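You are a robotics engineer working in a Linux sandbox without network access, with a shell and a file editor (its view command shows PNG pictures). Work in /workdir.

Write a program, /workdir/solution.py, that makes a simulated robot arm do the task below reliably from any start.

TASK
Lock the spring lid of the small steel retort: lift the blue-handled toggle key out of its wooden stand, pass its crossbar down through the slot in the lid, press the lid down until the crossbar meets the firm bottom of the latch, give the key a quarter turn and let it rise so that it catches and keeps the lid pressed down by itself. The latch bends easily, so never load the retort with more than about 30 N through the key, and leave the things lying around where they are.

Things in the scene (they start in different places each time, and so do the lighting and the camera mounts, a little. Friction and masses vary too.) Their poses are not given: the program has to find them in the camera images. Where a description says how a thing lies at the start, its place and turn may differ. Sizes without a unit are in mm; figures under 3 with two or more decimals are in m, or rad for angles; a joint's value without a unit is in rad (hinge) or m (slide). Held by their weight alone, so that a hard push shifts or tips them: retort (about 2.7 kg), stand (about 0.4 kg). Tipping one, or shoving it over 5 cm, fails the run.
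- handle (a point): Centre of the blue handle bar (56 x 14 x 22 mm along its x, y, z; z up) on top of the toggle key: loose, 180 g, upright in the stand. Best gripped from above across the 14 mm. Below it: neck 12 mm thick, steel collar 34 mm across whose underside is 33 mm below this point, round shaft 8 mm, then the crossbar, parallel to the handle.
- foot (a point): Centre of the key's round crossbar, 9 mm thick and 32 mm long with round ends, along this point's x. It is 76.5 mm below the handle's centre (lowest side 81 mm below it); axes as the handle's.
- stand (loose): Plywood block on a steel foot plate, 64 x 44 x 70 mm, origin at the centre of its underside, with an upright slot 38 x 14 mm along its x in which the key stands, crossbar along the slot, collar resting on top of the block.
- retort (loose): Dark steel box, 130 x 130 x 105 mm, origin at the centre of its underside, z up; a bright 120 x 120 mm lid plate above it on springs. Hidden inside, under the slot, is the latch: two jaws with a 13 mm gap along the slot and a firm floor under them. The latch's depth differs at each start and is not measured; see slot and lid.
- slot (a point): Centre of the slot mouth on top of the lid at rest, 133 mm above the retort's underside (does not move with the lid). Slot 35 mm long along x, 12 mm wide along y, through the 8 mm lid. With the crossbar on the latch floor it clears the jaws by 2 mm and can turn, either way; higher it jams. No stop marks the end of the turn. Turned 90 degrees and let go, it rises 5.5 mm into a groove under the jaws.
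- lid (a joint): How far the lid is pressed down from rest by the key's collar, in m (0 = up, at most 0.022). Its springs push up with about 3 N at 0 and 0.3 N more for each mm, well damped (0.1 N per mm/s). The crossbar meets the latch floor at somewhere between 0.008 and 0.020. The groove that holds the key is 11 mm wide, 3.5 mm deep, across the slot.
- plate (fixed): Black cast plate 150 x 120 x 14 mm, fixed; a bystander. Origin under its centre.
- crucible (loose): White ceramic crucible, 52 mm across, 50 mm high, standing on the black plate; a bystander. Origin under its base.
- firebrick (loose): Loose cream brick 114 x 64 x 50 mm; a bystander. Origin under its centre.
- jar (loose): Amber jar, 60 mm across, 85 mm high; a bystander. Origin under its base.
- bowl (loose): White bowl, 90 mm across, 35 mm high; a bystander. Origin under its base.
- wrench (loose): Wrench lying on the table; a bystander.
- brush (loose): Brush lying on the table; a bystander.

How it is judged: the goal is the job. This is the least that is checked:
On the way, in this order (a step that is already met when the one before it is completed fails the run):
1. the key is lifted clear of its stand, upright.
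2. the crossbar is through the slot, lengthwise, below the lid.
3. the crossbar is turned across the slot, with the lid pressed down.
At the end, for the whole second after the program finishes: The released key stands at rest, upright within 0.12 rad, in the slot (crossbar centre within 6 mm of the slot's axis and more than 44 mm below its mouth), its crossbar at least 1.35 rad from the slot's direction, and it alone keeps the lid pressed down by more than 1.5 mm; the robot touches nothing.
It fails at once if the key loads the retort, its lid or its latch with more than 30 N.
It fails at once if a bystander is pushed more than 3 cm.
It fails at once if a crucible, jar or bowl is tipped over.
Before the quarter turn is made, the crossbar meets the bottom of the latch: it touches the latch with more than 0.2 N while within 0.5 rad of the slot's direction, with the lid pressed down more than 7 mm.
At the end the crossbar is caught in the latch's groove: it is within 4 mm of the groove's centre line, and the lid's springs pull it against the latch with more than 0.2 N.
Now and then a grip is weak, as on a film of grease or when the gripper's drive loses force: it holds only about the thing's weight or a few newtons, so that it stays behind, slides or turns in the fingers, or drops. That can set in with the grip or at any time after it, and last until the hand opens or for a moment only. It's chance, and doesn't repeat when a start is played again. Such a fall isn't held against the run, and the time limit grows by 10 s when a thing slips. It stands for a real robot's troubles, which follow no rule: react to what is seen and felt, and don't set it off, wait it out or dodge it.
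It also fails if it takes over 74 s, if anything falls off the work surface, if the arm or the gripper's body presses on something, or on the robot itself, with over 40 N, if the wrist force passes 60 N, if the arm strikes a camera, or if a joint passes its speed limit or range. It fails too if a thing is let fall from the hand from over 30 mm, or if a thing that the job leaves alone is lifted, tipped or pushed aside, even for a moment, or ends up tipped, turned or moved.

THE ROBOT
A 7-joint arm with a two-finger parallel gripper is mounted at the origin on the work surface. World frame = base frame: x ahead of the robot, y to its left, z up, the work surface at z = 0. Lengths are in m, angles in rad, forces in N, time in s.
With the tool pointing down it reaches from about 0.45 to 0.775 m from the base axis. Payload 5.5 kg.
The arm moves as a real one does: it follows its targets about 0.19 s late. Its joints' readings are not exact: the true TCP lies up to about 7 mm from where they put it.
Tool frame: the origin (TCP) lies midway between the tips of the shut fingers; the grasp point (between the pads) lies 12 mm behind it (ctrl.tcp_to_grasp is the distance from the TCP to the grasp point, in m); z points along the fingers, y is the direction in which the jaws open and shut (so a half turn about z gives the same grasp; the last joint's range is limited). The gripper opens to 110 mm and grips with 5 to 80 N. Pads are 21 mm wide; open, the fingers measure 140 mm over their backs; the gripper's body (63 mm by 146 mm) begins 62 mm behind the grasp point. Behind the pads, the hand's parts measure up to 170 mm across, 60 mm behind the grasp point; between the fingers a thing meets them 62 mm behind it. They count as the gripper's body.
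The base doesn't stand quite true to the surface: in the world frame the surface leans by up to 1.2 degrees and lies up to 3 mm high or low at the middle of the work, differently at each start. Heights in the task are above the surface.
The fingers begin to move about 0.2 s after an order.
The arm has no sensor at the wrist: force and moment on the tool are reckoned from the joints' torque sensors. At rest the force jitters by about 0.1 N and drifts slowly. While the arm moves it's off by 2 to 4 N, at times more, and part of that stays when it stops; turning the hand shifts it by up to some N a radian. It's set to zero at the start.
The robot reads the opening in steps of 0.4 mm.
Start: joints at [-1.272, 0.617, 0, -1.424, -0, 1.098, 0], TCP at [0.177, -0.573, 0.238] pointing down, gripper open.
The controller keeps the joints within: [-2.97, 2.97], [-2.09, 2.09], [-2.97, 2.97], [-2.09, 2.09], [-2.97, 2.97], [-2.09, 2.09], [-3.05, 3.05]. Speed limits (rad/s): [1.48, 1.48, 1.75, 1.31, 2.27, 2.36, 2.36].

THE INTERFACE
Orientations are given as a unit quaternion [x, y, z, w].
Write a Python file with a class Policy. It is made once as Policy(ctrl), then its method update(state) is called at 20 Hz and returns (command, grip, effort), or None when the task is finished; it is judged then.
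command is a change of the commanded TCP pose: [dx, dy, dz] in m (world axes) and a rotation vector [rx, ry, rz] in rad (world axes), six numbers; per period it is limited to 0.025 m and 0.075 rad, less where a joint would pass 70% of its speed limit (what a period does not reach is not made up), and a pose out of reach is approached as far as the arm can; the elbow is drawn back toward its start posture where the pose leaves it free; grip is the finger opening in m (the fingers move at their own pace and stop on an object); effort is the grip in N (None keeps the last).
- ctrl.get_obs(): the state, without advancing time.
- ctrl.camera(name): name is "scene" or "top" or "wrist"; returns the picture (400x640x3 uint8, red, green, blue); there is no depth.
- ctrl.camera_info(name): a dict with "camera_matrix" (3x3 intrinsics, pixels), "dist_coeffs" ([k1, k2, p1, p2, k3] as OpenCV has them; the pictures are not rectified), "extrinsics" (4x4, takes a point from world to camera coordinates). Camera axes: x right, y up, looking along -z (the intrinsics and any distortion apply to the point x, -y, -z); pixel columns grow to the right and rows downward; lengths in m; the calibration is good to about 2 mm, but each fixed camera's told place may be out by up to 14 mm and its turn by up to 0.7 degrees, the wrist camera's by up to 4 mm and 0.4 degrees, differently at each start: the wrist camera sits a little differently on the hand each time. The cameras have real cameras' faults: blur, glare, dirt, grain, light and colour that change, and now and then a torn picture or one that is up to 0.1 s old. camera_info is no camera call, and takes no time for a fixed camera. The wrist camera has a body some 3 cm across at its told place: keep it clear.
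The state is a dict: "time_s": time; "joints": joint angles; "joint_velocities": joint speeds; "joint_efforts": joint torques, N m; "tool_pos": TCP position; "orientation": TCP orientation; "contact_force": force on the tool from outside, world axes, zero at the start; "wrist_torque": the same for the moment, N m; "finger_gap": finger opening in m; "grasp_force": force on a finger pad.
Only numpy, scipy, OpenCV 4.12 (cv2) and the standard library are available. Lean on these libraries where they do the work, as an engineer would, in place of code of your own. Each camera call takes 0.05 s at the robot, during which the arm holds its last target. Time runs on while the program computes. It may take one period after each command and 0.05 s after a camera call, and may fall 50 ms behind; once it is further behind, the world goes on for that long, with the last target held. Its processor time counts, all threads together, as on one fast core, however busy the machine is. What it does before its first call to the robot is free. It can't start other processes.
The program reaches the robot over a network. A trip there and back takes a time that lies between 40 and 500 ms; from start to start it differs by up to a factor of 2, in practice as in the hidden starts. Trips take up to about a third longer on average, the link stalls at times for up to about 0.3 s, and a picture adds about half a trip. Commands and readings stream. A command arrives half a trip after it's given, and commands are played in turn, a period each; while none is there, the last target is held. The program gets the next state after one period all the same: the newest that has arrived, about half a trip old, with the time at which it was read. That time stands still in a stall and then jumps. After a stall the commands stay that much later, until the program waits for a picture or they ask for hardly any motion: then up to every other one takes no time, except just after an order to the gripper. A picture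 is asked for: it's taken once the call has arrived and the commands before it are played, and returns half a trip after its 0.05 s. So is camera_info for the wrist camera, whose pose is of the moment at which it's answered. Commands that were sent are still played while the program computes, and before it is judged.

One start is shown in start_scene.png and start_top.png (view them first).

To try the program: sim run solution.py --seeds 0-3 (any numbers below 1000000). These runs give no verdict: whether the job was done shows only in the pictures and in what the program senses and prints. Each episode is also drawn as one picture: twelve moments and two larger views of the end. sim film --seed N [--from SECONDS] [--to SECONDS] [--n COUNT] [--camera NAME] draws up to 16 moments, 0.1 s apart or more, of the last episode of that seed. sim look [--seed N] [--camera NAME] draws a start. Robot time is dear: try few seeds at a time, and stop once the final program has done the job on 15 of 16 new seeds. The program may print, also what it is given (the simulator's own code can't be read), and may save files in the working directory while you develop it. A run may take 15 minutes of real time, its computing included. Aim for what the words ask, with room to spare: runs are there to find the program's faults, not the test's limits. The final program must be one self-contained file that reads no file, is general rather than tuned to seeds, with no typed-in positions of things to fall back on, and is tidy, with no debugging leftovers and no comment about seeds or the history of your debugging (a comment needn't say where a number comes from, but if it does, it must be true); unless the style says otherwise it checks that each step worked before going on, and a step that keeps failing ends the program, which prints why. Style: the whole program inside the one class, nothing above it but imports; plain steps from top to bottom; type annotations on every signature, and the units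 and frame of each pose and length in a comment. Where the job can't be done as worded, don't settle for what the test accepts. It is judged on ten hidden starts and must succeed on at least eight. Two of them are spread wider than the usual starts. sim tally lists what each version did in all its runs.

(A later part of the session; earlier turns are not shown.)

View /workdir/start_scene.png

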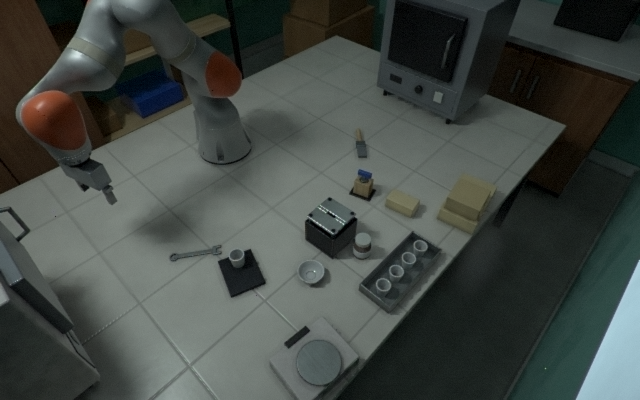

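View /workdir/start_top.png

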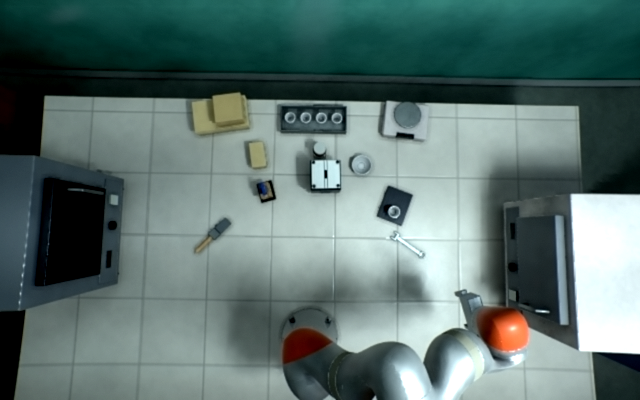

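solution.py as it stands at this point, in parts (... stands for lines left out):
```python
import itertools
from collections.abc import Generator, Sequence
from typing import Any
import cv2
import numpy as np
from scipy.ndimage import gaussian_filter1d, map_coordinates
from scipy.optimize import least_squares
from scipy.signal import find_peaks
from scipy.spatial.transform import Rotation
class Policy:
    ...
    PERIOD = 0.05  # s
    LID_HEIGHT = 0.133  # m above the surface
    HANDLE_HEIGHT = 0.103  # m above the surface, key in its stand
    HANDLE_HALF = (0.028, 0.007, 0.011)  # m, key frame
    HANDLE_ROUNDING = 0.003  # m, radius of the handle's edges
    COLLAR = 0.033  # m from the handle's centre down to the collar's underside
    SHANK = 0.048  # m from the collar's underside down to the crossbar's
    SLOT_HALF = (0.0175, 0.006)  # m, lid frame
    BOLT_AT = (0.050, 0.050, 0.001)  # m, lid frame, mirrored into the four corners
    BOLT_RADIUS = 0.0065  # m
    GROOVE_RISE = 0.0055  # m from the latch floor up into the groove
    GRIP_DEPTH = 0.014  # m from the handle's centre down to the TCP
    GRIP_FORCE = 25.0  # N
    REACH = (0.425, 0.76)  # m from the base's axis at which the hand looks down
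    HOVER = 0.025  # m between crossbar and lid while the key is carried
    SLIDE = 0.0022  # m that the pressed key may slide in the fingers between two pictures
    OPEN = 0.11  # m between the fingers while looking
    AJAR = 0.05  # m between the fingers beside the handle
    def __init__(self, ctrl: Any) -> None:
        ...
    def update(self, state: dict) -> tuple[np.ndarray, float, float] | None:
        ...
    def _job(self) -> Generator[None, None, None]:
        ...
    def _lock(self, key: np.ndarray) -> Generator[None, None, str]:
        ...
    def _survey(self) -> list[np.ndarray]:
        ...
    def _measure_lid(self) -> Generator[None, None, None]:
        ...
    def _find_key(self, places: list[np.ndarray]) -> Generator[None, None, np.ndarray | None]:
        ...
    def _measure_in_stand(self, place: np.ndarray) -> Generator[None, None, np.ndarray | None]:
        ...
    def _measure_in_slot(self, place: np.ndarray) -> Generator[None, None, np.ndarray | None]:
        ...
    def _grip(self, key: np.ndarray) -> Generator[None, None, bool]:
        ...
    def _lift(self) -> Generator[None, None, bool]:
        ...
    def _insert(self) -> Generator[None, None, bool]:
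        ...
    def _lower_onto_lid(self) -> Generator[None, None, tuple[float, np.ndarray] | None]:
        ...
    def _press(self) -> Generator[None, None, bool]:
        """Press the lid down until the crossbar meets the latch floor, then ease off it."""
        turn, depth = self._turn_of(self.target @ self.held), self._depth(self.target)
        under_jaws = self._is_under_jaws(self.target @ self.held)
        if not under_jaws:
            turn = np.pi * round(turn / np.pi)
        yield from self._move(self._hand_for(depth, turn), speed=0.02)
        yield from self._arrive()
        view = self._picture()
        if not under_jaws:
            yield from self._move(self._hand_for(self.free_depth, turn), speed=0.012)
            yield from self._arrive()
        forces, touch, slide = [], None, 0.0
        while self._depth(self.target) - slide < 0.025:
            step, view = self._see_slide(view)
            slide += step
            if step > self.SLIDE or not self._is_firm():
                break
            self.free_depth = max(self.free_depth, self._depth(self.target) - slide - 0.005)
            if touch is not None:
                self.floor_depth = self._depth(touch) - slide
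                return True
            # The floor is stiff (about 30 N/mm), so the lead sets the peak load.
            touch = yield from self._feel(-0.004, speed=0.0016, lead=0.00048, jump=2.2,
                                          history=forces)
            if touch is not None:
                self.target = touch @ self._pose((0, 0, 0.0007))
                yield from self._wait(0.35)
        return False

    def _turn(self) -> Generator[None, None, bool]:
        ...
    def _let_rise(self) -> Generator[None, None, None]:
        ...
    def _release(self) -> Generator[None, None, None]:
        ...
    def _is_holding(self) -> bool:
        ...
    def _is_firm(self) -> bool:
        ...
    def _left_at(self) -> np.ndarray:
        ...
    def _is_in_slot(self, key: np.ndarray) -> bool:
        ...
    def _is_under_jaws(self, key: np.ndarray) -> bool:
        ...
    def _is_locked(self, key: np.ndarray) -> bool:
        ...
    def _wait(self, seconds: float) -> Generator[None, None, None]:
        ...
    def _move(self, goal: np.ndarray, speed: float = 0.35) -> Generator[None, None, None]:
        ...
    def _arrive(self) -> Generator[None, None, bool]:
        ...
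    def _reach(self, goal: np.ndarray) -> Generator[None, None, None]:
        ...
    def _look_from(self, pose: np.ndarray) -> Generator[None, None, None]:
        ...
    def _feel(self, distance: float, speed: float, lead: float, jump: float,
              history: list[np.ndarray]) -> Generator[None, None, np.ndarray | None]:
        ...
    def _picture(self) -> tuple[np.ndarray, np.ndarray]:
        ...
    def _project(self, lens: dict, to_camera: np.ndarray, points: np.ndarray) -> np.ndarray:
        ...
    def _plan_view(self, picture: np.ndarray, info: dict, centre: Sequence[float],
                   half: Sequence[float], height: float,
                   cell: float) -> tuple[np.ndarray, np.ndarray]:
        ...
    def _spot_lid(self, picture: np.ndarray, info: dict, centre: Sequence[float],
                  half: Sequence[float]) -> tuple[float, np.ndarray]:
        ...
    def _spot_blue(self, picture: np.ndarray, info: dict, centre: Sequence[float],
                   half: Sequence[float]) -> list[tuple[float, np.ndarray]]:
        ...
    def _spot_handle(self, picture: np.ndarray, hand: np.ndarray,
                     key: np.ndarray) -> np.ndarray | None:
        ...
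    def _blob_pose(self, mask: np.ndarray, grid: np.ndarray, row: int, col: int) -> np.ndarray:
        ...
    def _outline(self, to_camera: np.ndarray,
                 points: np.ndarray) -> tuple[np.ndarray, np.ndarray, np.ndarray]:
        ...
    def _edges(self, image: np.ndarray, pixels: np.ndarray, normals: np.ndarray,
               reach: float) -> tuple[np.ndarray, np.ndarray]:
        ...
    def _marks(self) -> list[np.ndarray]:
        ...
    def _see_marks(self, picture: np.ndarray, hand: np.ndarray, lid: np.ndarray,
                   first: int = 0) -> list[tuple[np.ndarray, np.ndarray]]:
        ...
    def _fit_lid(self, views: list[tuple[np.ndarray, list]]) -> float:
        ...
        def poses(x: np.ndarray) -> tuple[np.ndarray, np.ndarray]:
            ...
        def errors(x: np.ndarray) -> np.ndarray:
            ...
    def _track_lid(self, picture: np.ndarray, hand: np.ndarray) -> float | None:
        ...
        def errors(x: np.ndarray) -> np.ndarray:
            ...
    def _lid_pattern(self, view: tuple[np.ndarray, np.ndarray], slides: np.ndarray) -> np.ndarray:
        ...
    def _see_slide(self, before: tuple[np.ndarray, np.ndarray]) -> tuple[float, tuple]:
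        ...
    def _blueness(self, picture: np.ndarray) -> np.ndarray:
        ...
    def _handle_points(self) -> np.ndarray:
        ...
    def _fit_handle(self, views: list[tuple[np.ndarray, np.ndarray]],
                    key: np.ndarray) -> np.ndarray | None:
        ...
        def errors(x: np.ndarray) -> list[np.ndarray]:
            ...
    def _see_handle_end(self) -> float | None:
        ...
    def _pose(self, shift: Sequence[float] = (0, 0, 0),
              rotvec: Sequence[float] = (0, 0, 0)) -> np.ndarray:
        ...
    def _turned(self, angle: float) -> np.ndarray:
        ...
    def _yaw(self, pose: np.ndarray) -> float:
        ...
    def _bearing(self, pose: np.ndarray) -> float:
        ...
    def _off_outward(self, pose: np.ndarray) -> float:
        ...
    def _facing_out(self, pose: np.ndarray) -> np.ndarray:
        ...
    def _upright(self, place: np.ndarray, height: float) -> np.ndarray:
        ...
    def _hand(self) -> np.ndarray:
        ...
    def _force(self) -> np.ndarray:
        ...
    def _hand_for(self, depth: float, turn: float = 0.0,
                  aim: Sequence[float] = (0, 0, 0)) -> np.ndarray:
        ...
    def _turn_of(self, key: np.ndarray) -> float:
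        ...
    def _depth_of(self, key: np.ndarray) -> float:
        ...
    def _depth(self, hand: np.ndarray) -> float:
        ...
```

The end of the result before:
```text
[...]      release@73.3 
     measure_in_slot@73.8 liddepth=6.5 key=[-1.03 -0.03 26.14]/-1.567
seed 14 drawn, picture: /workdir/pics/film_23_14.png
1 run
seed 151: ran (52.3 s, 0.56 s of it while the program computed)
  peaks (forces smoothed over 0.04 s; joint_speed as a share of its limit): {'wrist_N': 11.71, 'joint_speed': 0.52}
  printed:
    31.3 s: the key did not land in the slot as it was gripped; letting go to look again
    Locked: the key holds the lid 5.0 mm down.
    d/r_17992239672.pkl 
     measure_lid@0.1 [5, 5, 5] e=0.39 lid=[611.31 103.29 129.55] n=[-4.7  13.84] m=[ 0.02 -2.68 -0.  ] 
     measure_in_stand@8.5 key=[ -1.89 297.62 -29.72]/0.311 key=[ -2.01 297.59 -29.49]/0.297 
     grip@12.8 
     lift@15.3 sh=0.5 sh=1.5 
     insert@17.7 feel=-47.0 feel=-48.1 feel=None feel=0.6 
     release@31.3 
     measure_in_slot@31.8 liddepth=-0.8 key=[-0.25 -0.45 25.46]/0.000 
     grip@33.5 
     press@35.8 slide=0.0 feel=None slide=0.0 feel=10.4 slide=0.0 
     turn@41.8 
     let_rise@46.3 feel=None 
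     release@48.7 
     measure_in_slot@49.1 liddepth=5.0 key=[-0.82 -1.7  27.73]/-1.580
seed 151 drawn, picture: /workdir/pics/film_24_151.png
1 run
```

```bash
cd /workdir; python3 - <<'E'
s=open('solution.py').read()
def rep(a,b):
    global s
    assert s.count(a)==1,a
    s=s.replace(a,b)
rep('''        if not under_jaws:
            turn = np.pi * round(turn / np.pi)
''','''        if under_jaws:
            depth += 0.0008  # m: take the springs' load off the jaws before feeling for the floor
        else:
            turn = np.pi * round(turn / np.pi)
''')
open('solution.py','w').write(s)
E
cat solution.py; awk 'length>100{print FILENAME": "FNR}' solution.py
```

```text
import itertools
from collections.abc import Generator, Sequence
from typing import Any

import cv2
import numpy as np
from scipy.ndimage import gaussian_filter1d, map_coordinates
from scipy.optimize import least_squares
from scipy.signal import find_peaks
from scipy.spatial.transform import Rotation


class Policy:
    """Locks the retort's spring lid with the toggle key; _job lists the steps.

    Units are m, rad, N and s; picture positions are in px. A pose is a 4x4 matrix
    that takes points from a thing's frame to the world frame, unless noted otherwise.
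      hand frame: origin at the TCP, z up along the fingers, wrist camera on the +x side
      lid frame:  origin at the slot's mouth at rest, x along the slot, z up
      key frame:  origin at the handle's centre, x along handle and crossbar, z up
    "Depth" is how far the collar's underside is below the slot's mouth.
    A step is a generator that sets the targets and yields once per control period.
    """

    PERIOD = 0.05  # s
    LID_HEIGHT = 0.133  # m above the surface
    HANDLE_HEIGHT = 0.103  # m above the surface, key in its stand
    HANDLE_HALF = (0.028, 0.007, 0.011)  # m, key frame
    HANDLE_ROUNDING = 0.003  # m, radius of the handle's edges
    COLLAR = 0.033  # m from the handle's centre down to the collar's underside
    SHANK = 0.048  # m from the collar's underside down to the crossbar's
    SLOT_HALF = (0.0175, 0.006)  # m, lid frame
    BOLT_AT = (0.050, 0.050, 0.001)  # m, lid frame, mirrored into the four corners
    BOLT_RADIUS = 0.0065  # m
    GROOVE_RISE = 0.0055  # m from the latch floor up into the groove
    GRIP_DEPTH = 0.014  # m from the handle's centre down to the TCP
    GRIP_FORCE = 25.0  # N
    REACH = (0.425, 0.76)  # m from the base's axis at which the hand looks down
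    HOVER = 0.025  # m between crossbar and lid while the key is carried
    SLIDE = 0.0022  # m that the pressed key may slide in the fingers between two pictures
    OPEN = 0.11  # m between the fingers while looking
    AJAR = 0.05  # m between the fingers beside the handle

    def __init__(self, ctrl: Any) -> None:
        self.ctrl = ctrl
        self.state = ctrl.get_obs()
        self.target = self._hand()  # hand pose that the steps ask for
        self.sent = self.target  # hand pose that the commands so far add up to
        self.opening = self.OPEN  # commanded finger opening, m
        self.effort = self.GRIP_FORCE  # commanded grip, N
        self.lens = ctrl.camera_info("wrist")
        # Wrist camera's pose in the hand frame: as told, and as calibrated on the lid.
        self.told_mount = np.linalg.inv(self.lens["extrinsics"] @ self.target)
        self.mount = self.told_mount
        self.lid = np.eye(4)  # lid pose
        self.held = np.eye(4)  # key's pose in the hand frame
        self.free_depth = 0.0065  # m, depth down to which there is surely no latch floor
        self.floor_depth: float | None = None  # m, once the floor has been felt
        self.steps = self._job()

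    def update(self, state: dict) -> tuple[np.ndarray, float, float] | None:
        self.state = state
        try:
            next(self.steps)
        except StopIteration:
            return None
        except RuntimeError as reason:
            print(f"Giving up: {reason}")
            return None
        shift = self.target[:3, 3] - self.sent[:3, 3]  # m, world axes
        turn = Rotation.from_matrix(self.target[:3, :3] @ self.sent[:3, :3].T).as_rotvec()
        self.sent = self.target
        return np.r_[shift, turn], self.opening, self.effort

    # ------------------------------------------------------------------ the job

    def _job(self) -> Generator[None, None, None]:
        places = self._survey()
        yield from self._measure_lid()
        key = yield from self._find_key(places)
        for _ in range(5):
            if key is None:
                raise RuntimeError("the key is not to be seen upright in its stand or the slot")
            trouble = yield from self._lock(key)
            if trouble:
                print(f"{self.state['time_s']:.1f} s: {trouble}; letting go to look again")
            left = self._left_at() if self._is_holding() else None
            yield from self._release()
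            key = yield from self._find_key([self.target @ self.held, key] if left is None
                                            else [left])
            if key is not None and self._is_locked(key):
                print(f"Locked: the key holds the lid {1000 * self._depth_of(key):.1f} mm down.")
                return
            if key is None and not trouble:
                raise RuntimeError("the key was turned and let go, but the camera cannot check it")
            if key is None:
                key = left  # too dark to see: go on from where the hand left it
        raise RuntimeError("the lid is still not locked after five grips")

    def _lock(self, key: np.ndarray) -> Generator[None, None, str]:
        """Carry the job on from the given key pose. Returns what went wrong, or ""."""
        if not (yield from self._grip(key)):
            return "the fingers missed the handle"
        if not self._is_in_slot(key):
            if not (yield from self._lift()):
                return "the grip was weak in the lift"
            if not (yield from self._insert()):
                return "the key did not land in the slot as it was gripped"
        if not (yield from self._press()):
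            return "the grip was weak in the press"
        if not (yield from self._turn()):
            return "the key slipped or jammed in the turn"
        yield from self._let_rise()
        return ""

    def _survey(self) -> list[np.ndarray]:
        """Place the lid roughly with the fixed cameras; return likely key poses, best first."""
        centre, half = (0.55, 0.0), (0.33, 0.6)  # m, world: the area within the arm's reach
        top = self.ctrl.camera_info("top")
        best = 0.0
        for _ in range(4):
            picture = self.ctrl.camera("top")
            score, lid = self._spot_lid(picture, top, centre, half)
            if score > best:
                best, self.lid = score, lid
                spots = self._spot_blue(picture, top, centre, half)
            if best > 0.55:
                break
        if best < 0.35:
            raise RuntimeError("the top camera does not show the retort")
        # A spot that the scene camera sees in the same place is the more likely.
        spots += self._spot_blue(self.ctrl.camera("scene"), self.ctrl.camera_info("scene"),
                                 centre, half)
        votes = [sum(blue for blue, other in spots if np.linalg.norm((other - pose)[:2, 3]) < 0.05)
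                 for _, pose in spots]
        return [spots[i][1] for i in np.argsort(np.negative(votes), kind="stable")[:4]]

    def _measure_lid(self) -> Generator[None, None, None]:
        """View the lid from three sides: this fixes both its pose and the camera's mount."""
        outward = self._pose(self.lid[:3, 3], (0, 0, self._bearing(self.lid)))
        views = []
        for side in (-1.5, 0.0, 1.5, 0.75, -0.75):  # rad about the vertical
            yield from self._look_from(outward @ self._turned(side) @ self._pose((-0.025, 0, 0.11)))
            for _ in range(3):
                picture, hand = self._picture()
                info = dict(self.lens, extrinsics=np.linalg.inv(hand @ self.mount))
                _, rough = self._spot_lid(picture, info, self.lid[:2, 3], (0.13, 0.13))
                marks = self._see_marks(picture, hand, rough)
                if len(marks) >= 3:
                    self.lid = rough
                    views.append((hand, marks))
                    break
            if len(views) >= 3 and self._fit_lid(views) < 1.2:
                self.lid = self._facing_out(self.lid)
                return
        raise RuntimeError("the wrist camera's views of the lid do not agree")

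    def _find_key(self, places: list[np.ndarray]) -> Generator[None, None, np.ndarray | None]:
        """Look for the upright key at each of the given poses in turn; return its pose."""
        for place in places:
            measure = self._measure_in_slot if self._is_in_slot(place) else self._measure_in_stand
            key = yield from measure(place)
            if key is not None:
                return key
        return None

    def _measure_in_stand(self, place: np.ndarray) -> Generator[None, None, np.ndarray | None]:
        """Fit the handle in two views; the hand's shadow can spoil one, so there are spares."""
        key = self._upright(place, self.HANDLE_HEIGHT - self.LID_HEIGHT)
        side = 1.4 if self._yaw(np.linalg.inv(key) @ self.target) > 0 else -1.4  # rad
        views = []
        for turn, back in ((side, 0.05), (0.0, 0.0), (-side / 2, 0.0), (-side, 0.05)):  # rad, m
            yield from self._look_from(key @ self._turned(turn) @ self._pose((-back, 0, 0.065)))
            for _ in range(2):
                picture, hand = self._picture()
                view = (self._blueness(picture), hand)
                rough = key if views else self._spot_handle(picture, hand, key)
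                fitted = None if rough is None else self._fit_handle(views + [view], rough)
                if fitted is not None:
                    key = fitted
                    views.append(view)
                    break
            if len(views) == 2:
                break
        return key if views else None

    def _measure_in_slot(self, place: np.ndarray) -> Generator[None, None, np.ndarray | None]:
        """Measure from above how the key stands in the slot and how far down the lid is."""
        above = self._upright(place, self.COLLAR + 0.065)
        inward = -np.copysign(1.0, self._off_outward(above))
        for turn, back in ((0.0, 0.035), (0.0, 0.02), (0.8 * inward, 0.03)):  # rad, m
            yield from self._look_from(above @ self._turned(turn) @ self._pose((-back, 0, 0)))
            picture, hand = self._picture()
            depth = self._track_lid(picture, hand)
            if depth is None:
                continue
            key = self._spot_handle(picture, hand, self._upright(place, self.COLLAR - depth))
            if key is not None:
                key = self._fit_handle([(self._blueness(picture), hand)], key)
            if key is not None and self._is_in_slot(key):
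                key = self._upright(key, self.COLLAR - depth)
                return key if self._is_under_jaws(key) else self._upright(key, self.COLLAR)
        return None

    def _grip(self, key: np.ndarray) -> Generator[None, None, bool]:
        """Lower the fingers beside the handle and shut them on it."""
        self.opening = self.AJAR
        yield from self._move(key @ self._pose((0, 0, 0.05)), speed=0.15)
        yield from self._move(key @ self._pose((0, 0, -self.GRIP_DEPTH)), speed=0.15)
        yield from self._arrive()
        self.held = np.linalg.inv(self._hand()) @ key
        self.opening, self.effort = 0.0, self.GRIP_FORCE
        for _ in range(30):
            yield
            if self._is_firm():
                break
        yield from self._wait(0.15)
        return self._is_holding()

    def _lift(self) -> Generator[None, None, bool]:
        """Raise the key, check the grip while the stand still guides it, then lift it clear."""
        start, before = self.target, self._see_handle_end()
        yield from self._move(start @ self._pose((0, 0, 0.03)), speed=0.08)
        yield from self._arrive()
        slid = False
        for _ in range(2):  # a second picture, in case the first is torn
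            after = self._see_handle_end()
            slid = None not in (before, after) and abs(after - before) > 4.0  # px
            if not slid:
                break
        if slid or not self._is_firm():
            # Put it back with a light grip, through which the stand can push it up.
            self.effort = 8.0
            if self._is_holding():
                yield from self._move(start, speed=0.04)
                yield from self._arrive()
            return False
        rise = self._hand_for(-self.SHANK - self.HOVER)[2, 3] - start[2, 3]  # m
        yield from self._move(start @ self._pose((0, 0, rise)), speed=0.2)
        return True

    def _insert(self) -> Generator[None, None, bool]:
        """Carry the key over the slot and lower it until its collar lands on the lid."""
        aim = np.zeros(3)  # m, lid frame: how far the key is held aside from the slot's axis
        for along in (0.0025, -0.0025, 0.005, -0.005, 0.0):  # m: next tries along the slot
            yield from self._reach(self._hand_for(-self.SHANK - self.HOVER, aim=aim))
            landing = yield from self._lower_onto_lid()
            if landing is None:
                return False
            depth, push = landing
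            if depth > -0.025:
                # The collar has landed, which fixes the key's height in the hand.
                self.held = self._pose((0, 0, depth)) @ self.held
                return abs(depth) < 0.0045 and not aim.any()
            # The crossbar is on the slot's rim, which may push it toward the opening.
            yield from self._move(self._hand_for(depth - 0.008, aim=aim), speed=0.05)
            sideways = np.linalg.norm(push[:2])  # N
            if sideways > 2.0:
                aim = aim + 0.0015 * push * [1, 1, 0] / sideways
            else:
                aim = np.array([along, 0.0, 0.0])
        raise RuntimeError("the crossbar does not pass through the slot")

    def _lower_onto_lid(self) -> Generator[None, None, tuple[float, np.ndarray] | None]:
        """Lower the key until the lid pushes back: returns that depth and push (N, lid frame)."""
        # Only the sprung lid can be met on the first stretch, so it is taken faster.
        forces = []
        for goal, lead in [(-0.035, 0.009)] + 4 * [(0.005, 0.004)]:  # m
            distance = self._depth(self.target) - goal
            if distance > -0.001:
                continue
            touch = yield from self._feel(distance, 3.5 * lead, lead, jump=2.2, history=forces)
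            if touch is not None:
                yield from self._wait(0.4)
                push = self._force() - np.median(forces[-10:-2], axis=0)
                if push[2] > 1.8:
                    return self._depth(touch), push
                forces = []
        return None

    def _press(self) -> Generator[None, None, bool]:
        """Press the lid down until the crossbar meets the latch floor, then ease off it."""
        turn, depth = self._turn_of(self.target @ self.held), self._depth(self.target)
        under_jaws = self._is_under_jaws(self.target @ self.held)
        if under_jaws:
            depth += 0.0008  # m: take the springs' load off the jaws before feeling for the floor
        else:
            turn = np.pi * round(turn / np.pi)
        yield from self._move(self._hand_for(depth, turn), speed=0.02)
        yield from self._arrive()
< truncated lines 291-555 >
...k's blob at (row, col), with x along the blob."""
        _, labels = cv2.connectedComponents(mask.astype(np.uint8))
        points = grid[labels == labels[row, col]]
        axis = np.linalg.svd(points - points.mean(axis=0), full_matrices=False)[2][0]
        return self._pose(points.mean(axis=0), (0, 0, np.arctan2(axis[1], axis[0])))

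    def _outline(self, to_camera: np.ndarray,
                 points: np.ndarray) -> tuple[np.ndarray, np.ndarray, np.ndarray]:
        """Sample a convex body's outline in the wrist picture.

        Returns the samples in m in the body's frame, their pixels and outward normals.
        """
        pixels = self._project(self.lens, to_camera, points)
        first = cv2.convexHull(pixels.astype(np.float32), returnPoints=False)[:, 0]
        second = np.roll(first, -1)
        sides = pixels[second] - pixels[first]
        lengths = np.linalg.norm(sides, axis=1)
        starts = np.r_[0, np.cumsum(lengths)]
        along = np.arange(1.0, starts[-1], 2.0)  # px
        side = np.searchsorted(starts, along) - 1
        share = ((along - starts[side]) / lengths[side])[:, None]
        samples = points[first[side]] * (1 - share) + points[second[side]] * share
        normals = sides[side, ::-1] * [1, -1] / lengths[side, None]
        return samples, self._project(self.lens, to_camera, samples), normals

    def _edges(self, image: np.ndarray, pixels: np.ndarray, normals: np.ndarray,
               reach: float) -> tuple[np.ndarray, np.ndarray]:
        """Offset (px) and strength of the steepest fall of `image` along each normal."""
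        steps = np.arange(-reach, reach + 0.01, 0.25)
        lines = pixels[:, None] + steps[None, :, None] * normals[:, None]
        values = map_coordinates(image, [lines[..., 1], lines[..., 0]], order=1, mode="nearest")
        fall = values[:, :-6] - values[:, 6:]
        peak, strength = fall.argmax(axis=1), fall.max(axis=1)
        weights = np.clip(fall - 0.6 * strength[:, None], 0, None) + 1e-9
        weights *= abs(np.arange(fall.shape[1]) - peak[:, None]) <= 8
        inside = (peak > 0) & (peak < fall.shape[1] - 1)
        return weights @ steps[3:-3] / weights.sum(axis=1), strength * inside

    def _marks(self) -> list[np.ndarray]:
        """Outlines of the lid's dark marks, the slot and four bolts (m, lid frame)."""
        corners = np.array([[x, y, 1] for x in (-1, 1) for y in (-1, 1)])
        angles = np.linspace(0, 2 * np.pi, 16, endpoint=False)
        ring = self.BOLT_RADIUS * np.c_[np.cos(angles), np.sin(angles), 0 * angles]
        return [corners * [*self.SLOT_HALF, 0]] + [ring + c * self.BOLT_AT for c in corners]

    def _see_marks(self, picture: np.ndarray, hand: np.ndarray, lid: np.ndarray,
                   first: int = 0) -> list[tuple[np.ndarray, np.ndarray]]:
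        """Centre (m, lid frame) and measured pixel of each clear mark from the `first` on."""
        darkness = -cv2.GaussianBlur(picture.mean(axis=2), (0, 0), 0.7)
        to_camera = np.linalg.inv(hand @ self.mount) @ lid
        found = []
        for mark in self._marks()[first:]:
            _, pixels, normals = self._outline(to_camera, mark)
            design = np.c_[normals, np.ones(len(normals))]
            shift, swelling = np.zeros(2), 0.0  # px
            for reach in (9, 6, 4, 3):
                outline = pixels + shift + swelling * normals
                offsets, strength = self._edges(darkness, outline, normals, reach)
                clear = strength > max(0.3 * np.median(strength), 1.0)
                if clear.mean() < 0.4:
                    break
                fit = least_squares(lambda x: design[clear] @ x - offsets[clear], np.zeros(3),
                                    jac=lambda x: design[clear], loss="soft_l1", f_scale=0.4)
                shift, swelling = shift + fit.x[:2], swelling + fit.x[2]
            else:
                if np.sum(abs(fit.fun) < 0.8) > 0.55 * len(pixels) and -2 < swelling < 3.5:
                    centre = mark.mean(axis=0)
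                    found.append((centre, self._project(self.lens, to_camera, centre) + shift))
        return found

    def _fit_lid(self, views: list[tuple[np.ndarray, list]]) -> float:
        """Adjust lid pose and camera mount to the marks; returns the typical error in px."""
        start = self.lid

        def poses(x: np.ndarray) -> tuple[np.ndarray, np.ndarray]:
            return start @ self._pose(x[:3], x[3:6]), self.told_mount @ self._pose(x[6:9], x[9:])

        def errors(x: np.ndarray) -> np.ndarray:
            lid, mount = poses(x)
            # Expected sizes of the mount's shift (m) and turn (rad) and the lid's lean (rad).
            rows = [0.3 * np.r_[x[6:9] / 0.0025, x[9:] / 0.004, lid[:2, 2] / 0.015]]
            for hand, marks in views:
                centres, pixels = map(np.array, zip(*marks))
                to_camera = np.linalg.inv(hand @ mount) @ lid
                rows.append((self._project(self.lens, to_camera, centres) - pixels).ravel())
            return np.concatenate(rows)

        fit = least_squares(errors, np.zeros(12), loss="soft_l1", f_scale=0.5, x_scale=0.003)
        fit = least_squares(errors, fit.x, loss="cauchy", f_scale=0.8, x_scale=0.003)
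        self.lid, self.mount = poses(fit.x)
        return float(np.percentile(abs(fit.fun[8:]), 75))

    def _track_lid(self, picture: np.ndarray, hand: np.ndarray) -> float | None:
        """How far (m) the lid is down, from its bolts; follows the retort if it has moved."""
        marks = []
        for turn, depth in itertools.product((0, 0.08, -0.08, 0.16, -0.16, 0.24, -0.24),
                                             (0.002, 0.007, 0.013)):  # rad, m
            guess = self.lid @ self._pose((0, 0, -depth), (0, 0, turn))
            marks = max(marks, self._see_marks(picture, hand, guess, first=1), key=len)
            if len(marks) == 4 or (len(marks) == 3 and depth > 0.01):
                break
        if len(marks) < 3:
            return None
        centres, pixels = map(np.array, zip(*marks))
        to_camera = np.linalg.inv(hand @ self.mount) @ self.lid

        def errors(x: np.ndarray) -> np.ndarray:
            change = self._pose(x[:3], (0, 0, x[3]))  # m and rad, lid frame
            return (self._project(self.lens, to_camera @ change, centres) - pixels).ravel()

        x = least_squares(errors, np.zeros(4), loss="soft_l1", x_scale=0.001).x
        if np.linalg.norm(x[:2]) > 0.0015 or abs(x[3]) > 0.02:
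            self.lid = self.lid @ self._pose((*x[:2], 0), (0, 0, x[3]))
        return -float(x[2])

    def _lid_pattern(self, view: tuple[np.ndarray, np.ndarray], slides: np.ndarray) -> np.ndarray:
        """The lid's look in a (picture, hand pose) view, had the key slid up by `slides` m."""
        picture, hand = view
        grey = np.sqrt(picture.mean(axis=2))
        detail = cv2.GaussianBlur(grey, (0, 0), 1) - cv2.GaussianBlur(grey, (0, 0), 3)
        x, y = np.mgrid[-0.06:0.0601:0.0015, -0.06:0.0601:0.001]
        points = np.c_[x.ravel(), y.ravel(), np.full(x.size, -self._depth(hand))]  # m, lid frame
        in_hand = (points - (np.linalg.inv(self.lid) @ hand)[:3, 3]) @ (
            np.linalg.inv(self.lid) @ hand)[:3, :3]
        # Leave out what the fingers and key hide, and the posts that rise through the bolts.
        off_post = np.linalg.norm(abs(points[:, :2]) - self.BOLT_AT[:2], axis=1) > 0.011
        points = points[(in_hand[:, 0] > 0.03) & off_post] + np.outer(slides, (0, 0, 1))[:, None]
        pixels = self._project(self.lens, np.linalg.inv(hand @ self.mount) @ self.lid, points)
        return map_coordinates(detail, [pixels[..., 1], pixels[..., 0]], order=1)

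    def _see_slide(self, before: tuple[np.ndarray, np.ndarray]) -> tuple[float, tuple]:
        """How far (m) the pressed key has slid up in the hand since a view, and a new view.

        While the key stays put, the lid under its collar stands still in the wrist picture.
        """
        slides = np.arange(-0.003, 0.0151, 0.0005)
        for _ in range(2):
            view = self._picture()
            old = self._lid_pattern((before[0], view[1]), np.zeros(1))[0]
            match = np.corrcoef(old, self._lid_pattern(view, slides))[0, 1:]
            if match.max() > 0.6 and slides[match.argmax()] < self.SLIDE:
                break
        return float(slides[match.argmax()]), view

    def _blueness(self, picture: np.ndarray) -> np.ndarray:
        """How much bluer than the bench each pixel is, with shade partly evened out."""
        colour = cv2.GaussianBlur(picture.astype(np.float32), (0, 0), 0.8)
        colour /= np.median(colour[::8, ::8].reshape(-1, 3), axis=0) + 1
        blue = (colour[..., 2] - colour[..., :2].max(axis=2)) / (colour.max(axis=2) + 0.05) ** 0.35
        return np.maximum(blue, 0.3 * blue)

    def _handle_points(self) -> np.ndarray:
        """Points on the handle's rounded corners (m, key frame)."""
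        rays = np.array([r for r in itertools.product((0, 0.5, 1), repeat=3) if max(r) == 1])
        rays /= np.linalg.norm(rays, axis=1, keepdims=True)
        corner = self.HANDLE_HALF + self.HANDLE_ROUNDING * (rays - 1)
        return np.vstack([corner * signs for signs in itertools.product((-1, 1), repeat=3)])

    def _fit_handle(self, views: list[tuple[np.ndarray, np.ndarray]],
                    key: np.ndarray) -> np.ndarray | None:
        """Fit the handle's outline to (blueness, hand pose) views, keeping the key upright.

        Returns the key's pose, or None unless half of the outline matches in every view.
        """
        points = self._handle_points()
        cameras = [np.linalg.inv(hand @ self.mount) @ key for _, hand in views]
        # Unknowns and their expected sizes: shift (m, key frame), turn (rad), swelling (px).
        x, sizes = np.zeros(5), np.array([0.02, 0.02, 0.001 if len(views) < 2 else 0.005, 0.3, 1])

        def errors(x: np.ndarray) -> list[np.ndarray]:
            change = self._pose(x[:3], (0, 0, x[3]))
            return [((self._project(self.lens, camera @ change, samples) - pixels) * normals)
                    .sum(axis=1) + x[4] for camera, (samples, pixels, normals, _) in
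                    zip(cameras, edges)]

        for reach in (14, 8, 4, 4):
            edges = []
            for camera, (blue, _) in zip(cameras, views):
                samples, pixels, normals = self._outline(
                    camera @ self._pose(x[:3], (0, 0, x[3])), points)
                offsets, strength = self._edges(blue, pixels, normals, reach)
                clear = strength > 0.25 * np.percentile(strength, 75)
                if clear.sum() < 20:
                    return None
                pixels = pixels + offsets[:, None] * normals
                edges.append((samples[clear], pixels[clear], normals[clear], len(clear)))
            x = least_squares(lambda x: np.concatenate([3 * x / sizes] + errors(x)), x,
                              loss="soft_l1", f_scale=0.5, x_scale=sizes, ftol=1e-4).x
        agreement = min(np.sum(abs(e) < 1.5) / edge[3] for e, edge in zip(errors(x), edges))
        return key @ self._pose(x[:3], (0, 0, x[3])) if agreement > 0.5 else None

    def _see_handle_end(self) -> float | None:
        """How far (px) the held handle's near end is from its due place; None if too dark."""
        picture, _ = self._picture()
        to_camera = np.linalg.inv(self.mount) @ self.held
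        _, pixels, normals = self._outline(to_camera, self._handle_points())
        end = pixels[normals[:, 1] < -0.95]
        shifts = np.arange(-25, 15, 0.25)  # px up the picture
        rows, cols = np.broadcast_arrays(end[:, 1:] - shifts, end[:, :1])
        profile = np.median(map_coordinates(self._blueness(picture), [rows, cols], order=1), axis=0)
        fall = -gaussian_filter1d(profile, 4, order=1)
        # The end face can be paler than the top face, so take the outermost clear edge.
        peaks, _ = find_peaks(fall, height=0.3 * fall.max(), prominence=0.15 * fall.max())
        peaks = [peak for peak in peaks if profile[:peak].max() > 0.08 and fall[peak] > 0.003]
        return float(shifts[peaks[-1]]) if peaks else None

    # ------------------------------------------------------------------ frames

    def _pose(self, shift: Sequence[float] = (0, 0, 0),
              rotvec: Sequence[float] = (0, 0, 0)) -> np.ndarray:
        pose = np.eye(4)
        pose[:3, :3] = Rotation.from_rotvec(rotvec).as_matrix()
        pose[:3, 3] = shift
        return pose

    def _turned(self, angle: float) -> np.ndarray:
        return self._pose(rotvec=(0, 0, angle))

    def _yaw(self, pose: np.ndarray) -> float:
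        return float(np.arctan2(pose[1, 0], pose[0, 0]))

    def _bearing(self, pose: np.ndarray) -> float:
        """Direction from the robot's base to a pose (rad, world)."""
        return float(np.arctan2(pose[1, 3], pose[0, 3]))

    def _off_outward(self, pose: np.ndarray) -> float:
        """Angle of a pose's x from the direction away from the robot's base (rad)."""
        return self._yaw(self._turned(-self._bearing(pose)) @ pose)

    def _facing_out(self, pose: np.ndarray) -> np.ndarray:
        """The pose or its half turn, whichever keeps the last joint nearer its middle."""
        return pose if abs(self._off_outward(pose)) < np.pi / 2 else pose @ self._turned(np.pi)

    def _upright(self, place: np.ndarray, height: float) -> np.ndarray:
        """The key pose at `place` that is square to the lid, `height` m up in the lid frame."""
        x, y = (np.linalg.inv(self.lid) @ place)[:2, 3]  # m, lid frame
        return self._facing_out(self.lid @ self._pose((x, y, height), (0, 0, self._turn_of(place))))

    def _hand(self) -> np.ndarray:
        """The hand's pose as last read."""
        tool = self._pose(self.state["tool_pos"],
                          Rotation.from_quat(self.state["orientation"]).as_rotvec())
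        return tool @ np.diag([-1.0, 1.0, -1.0, 1.0])

    def _force(self) -> np.ndarray:
        """The force on the hand as last read (N, lid frame)."""
        return self.lid[:3, :3].T @ self.state["contact_force"]

    def _hand_for(self, depth: float, turn: float = 0.0,
                  aim: Sequence[float] = (0, 0, 0)) -> np.ndarray:
        """Hand pose that holds the key on the slot's axis, `aim` (m, lid frame) aside."""
        key = self._pose(np.add(aim, (0, 0, self.COLLAR - depth)), (0, 0, turn))
        return self.lid @ key @ np.linalg.inv(self.held)

    def _turn_of(self, key: np.ndarray) -> float:
        """Angle (rad) from the slot to the crossbar for a key pose."""
        return self._yaw(np.linalg.inv(self.lid) @ key)

    def _depth_of(self, key: np.ndarray) -> float:
        """Depth (m) for a key pose."""
        return float(self.COLLAR - (np.linalg.inv(self.lid) @ key)[2, 3])

    def _depth(self, hand: np.ndarray) -> float:
        """Depth (m) of the held key for a hand pose."""
        return self._depth_of(hand @ self.held)
```

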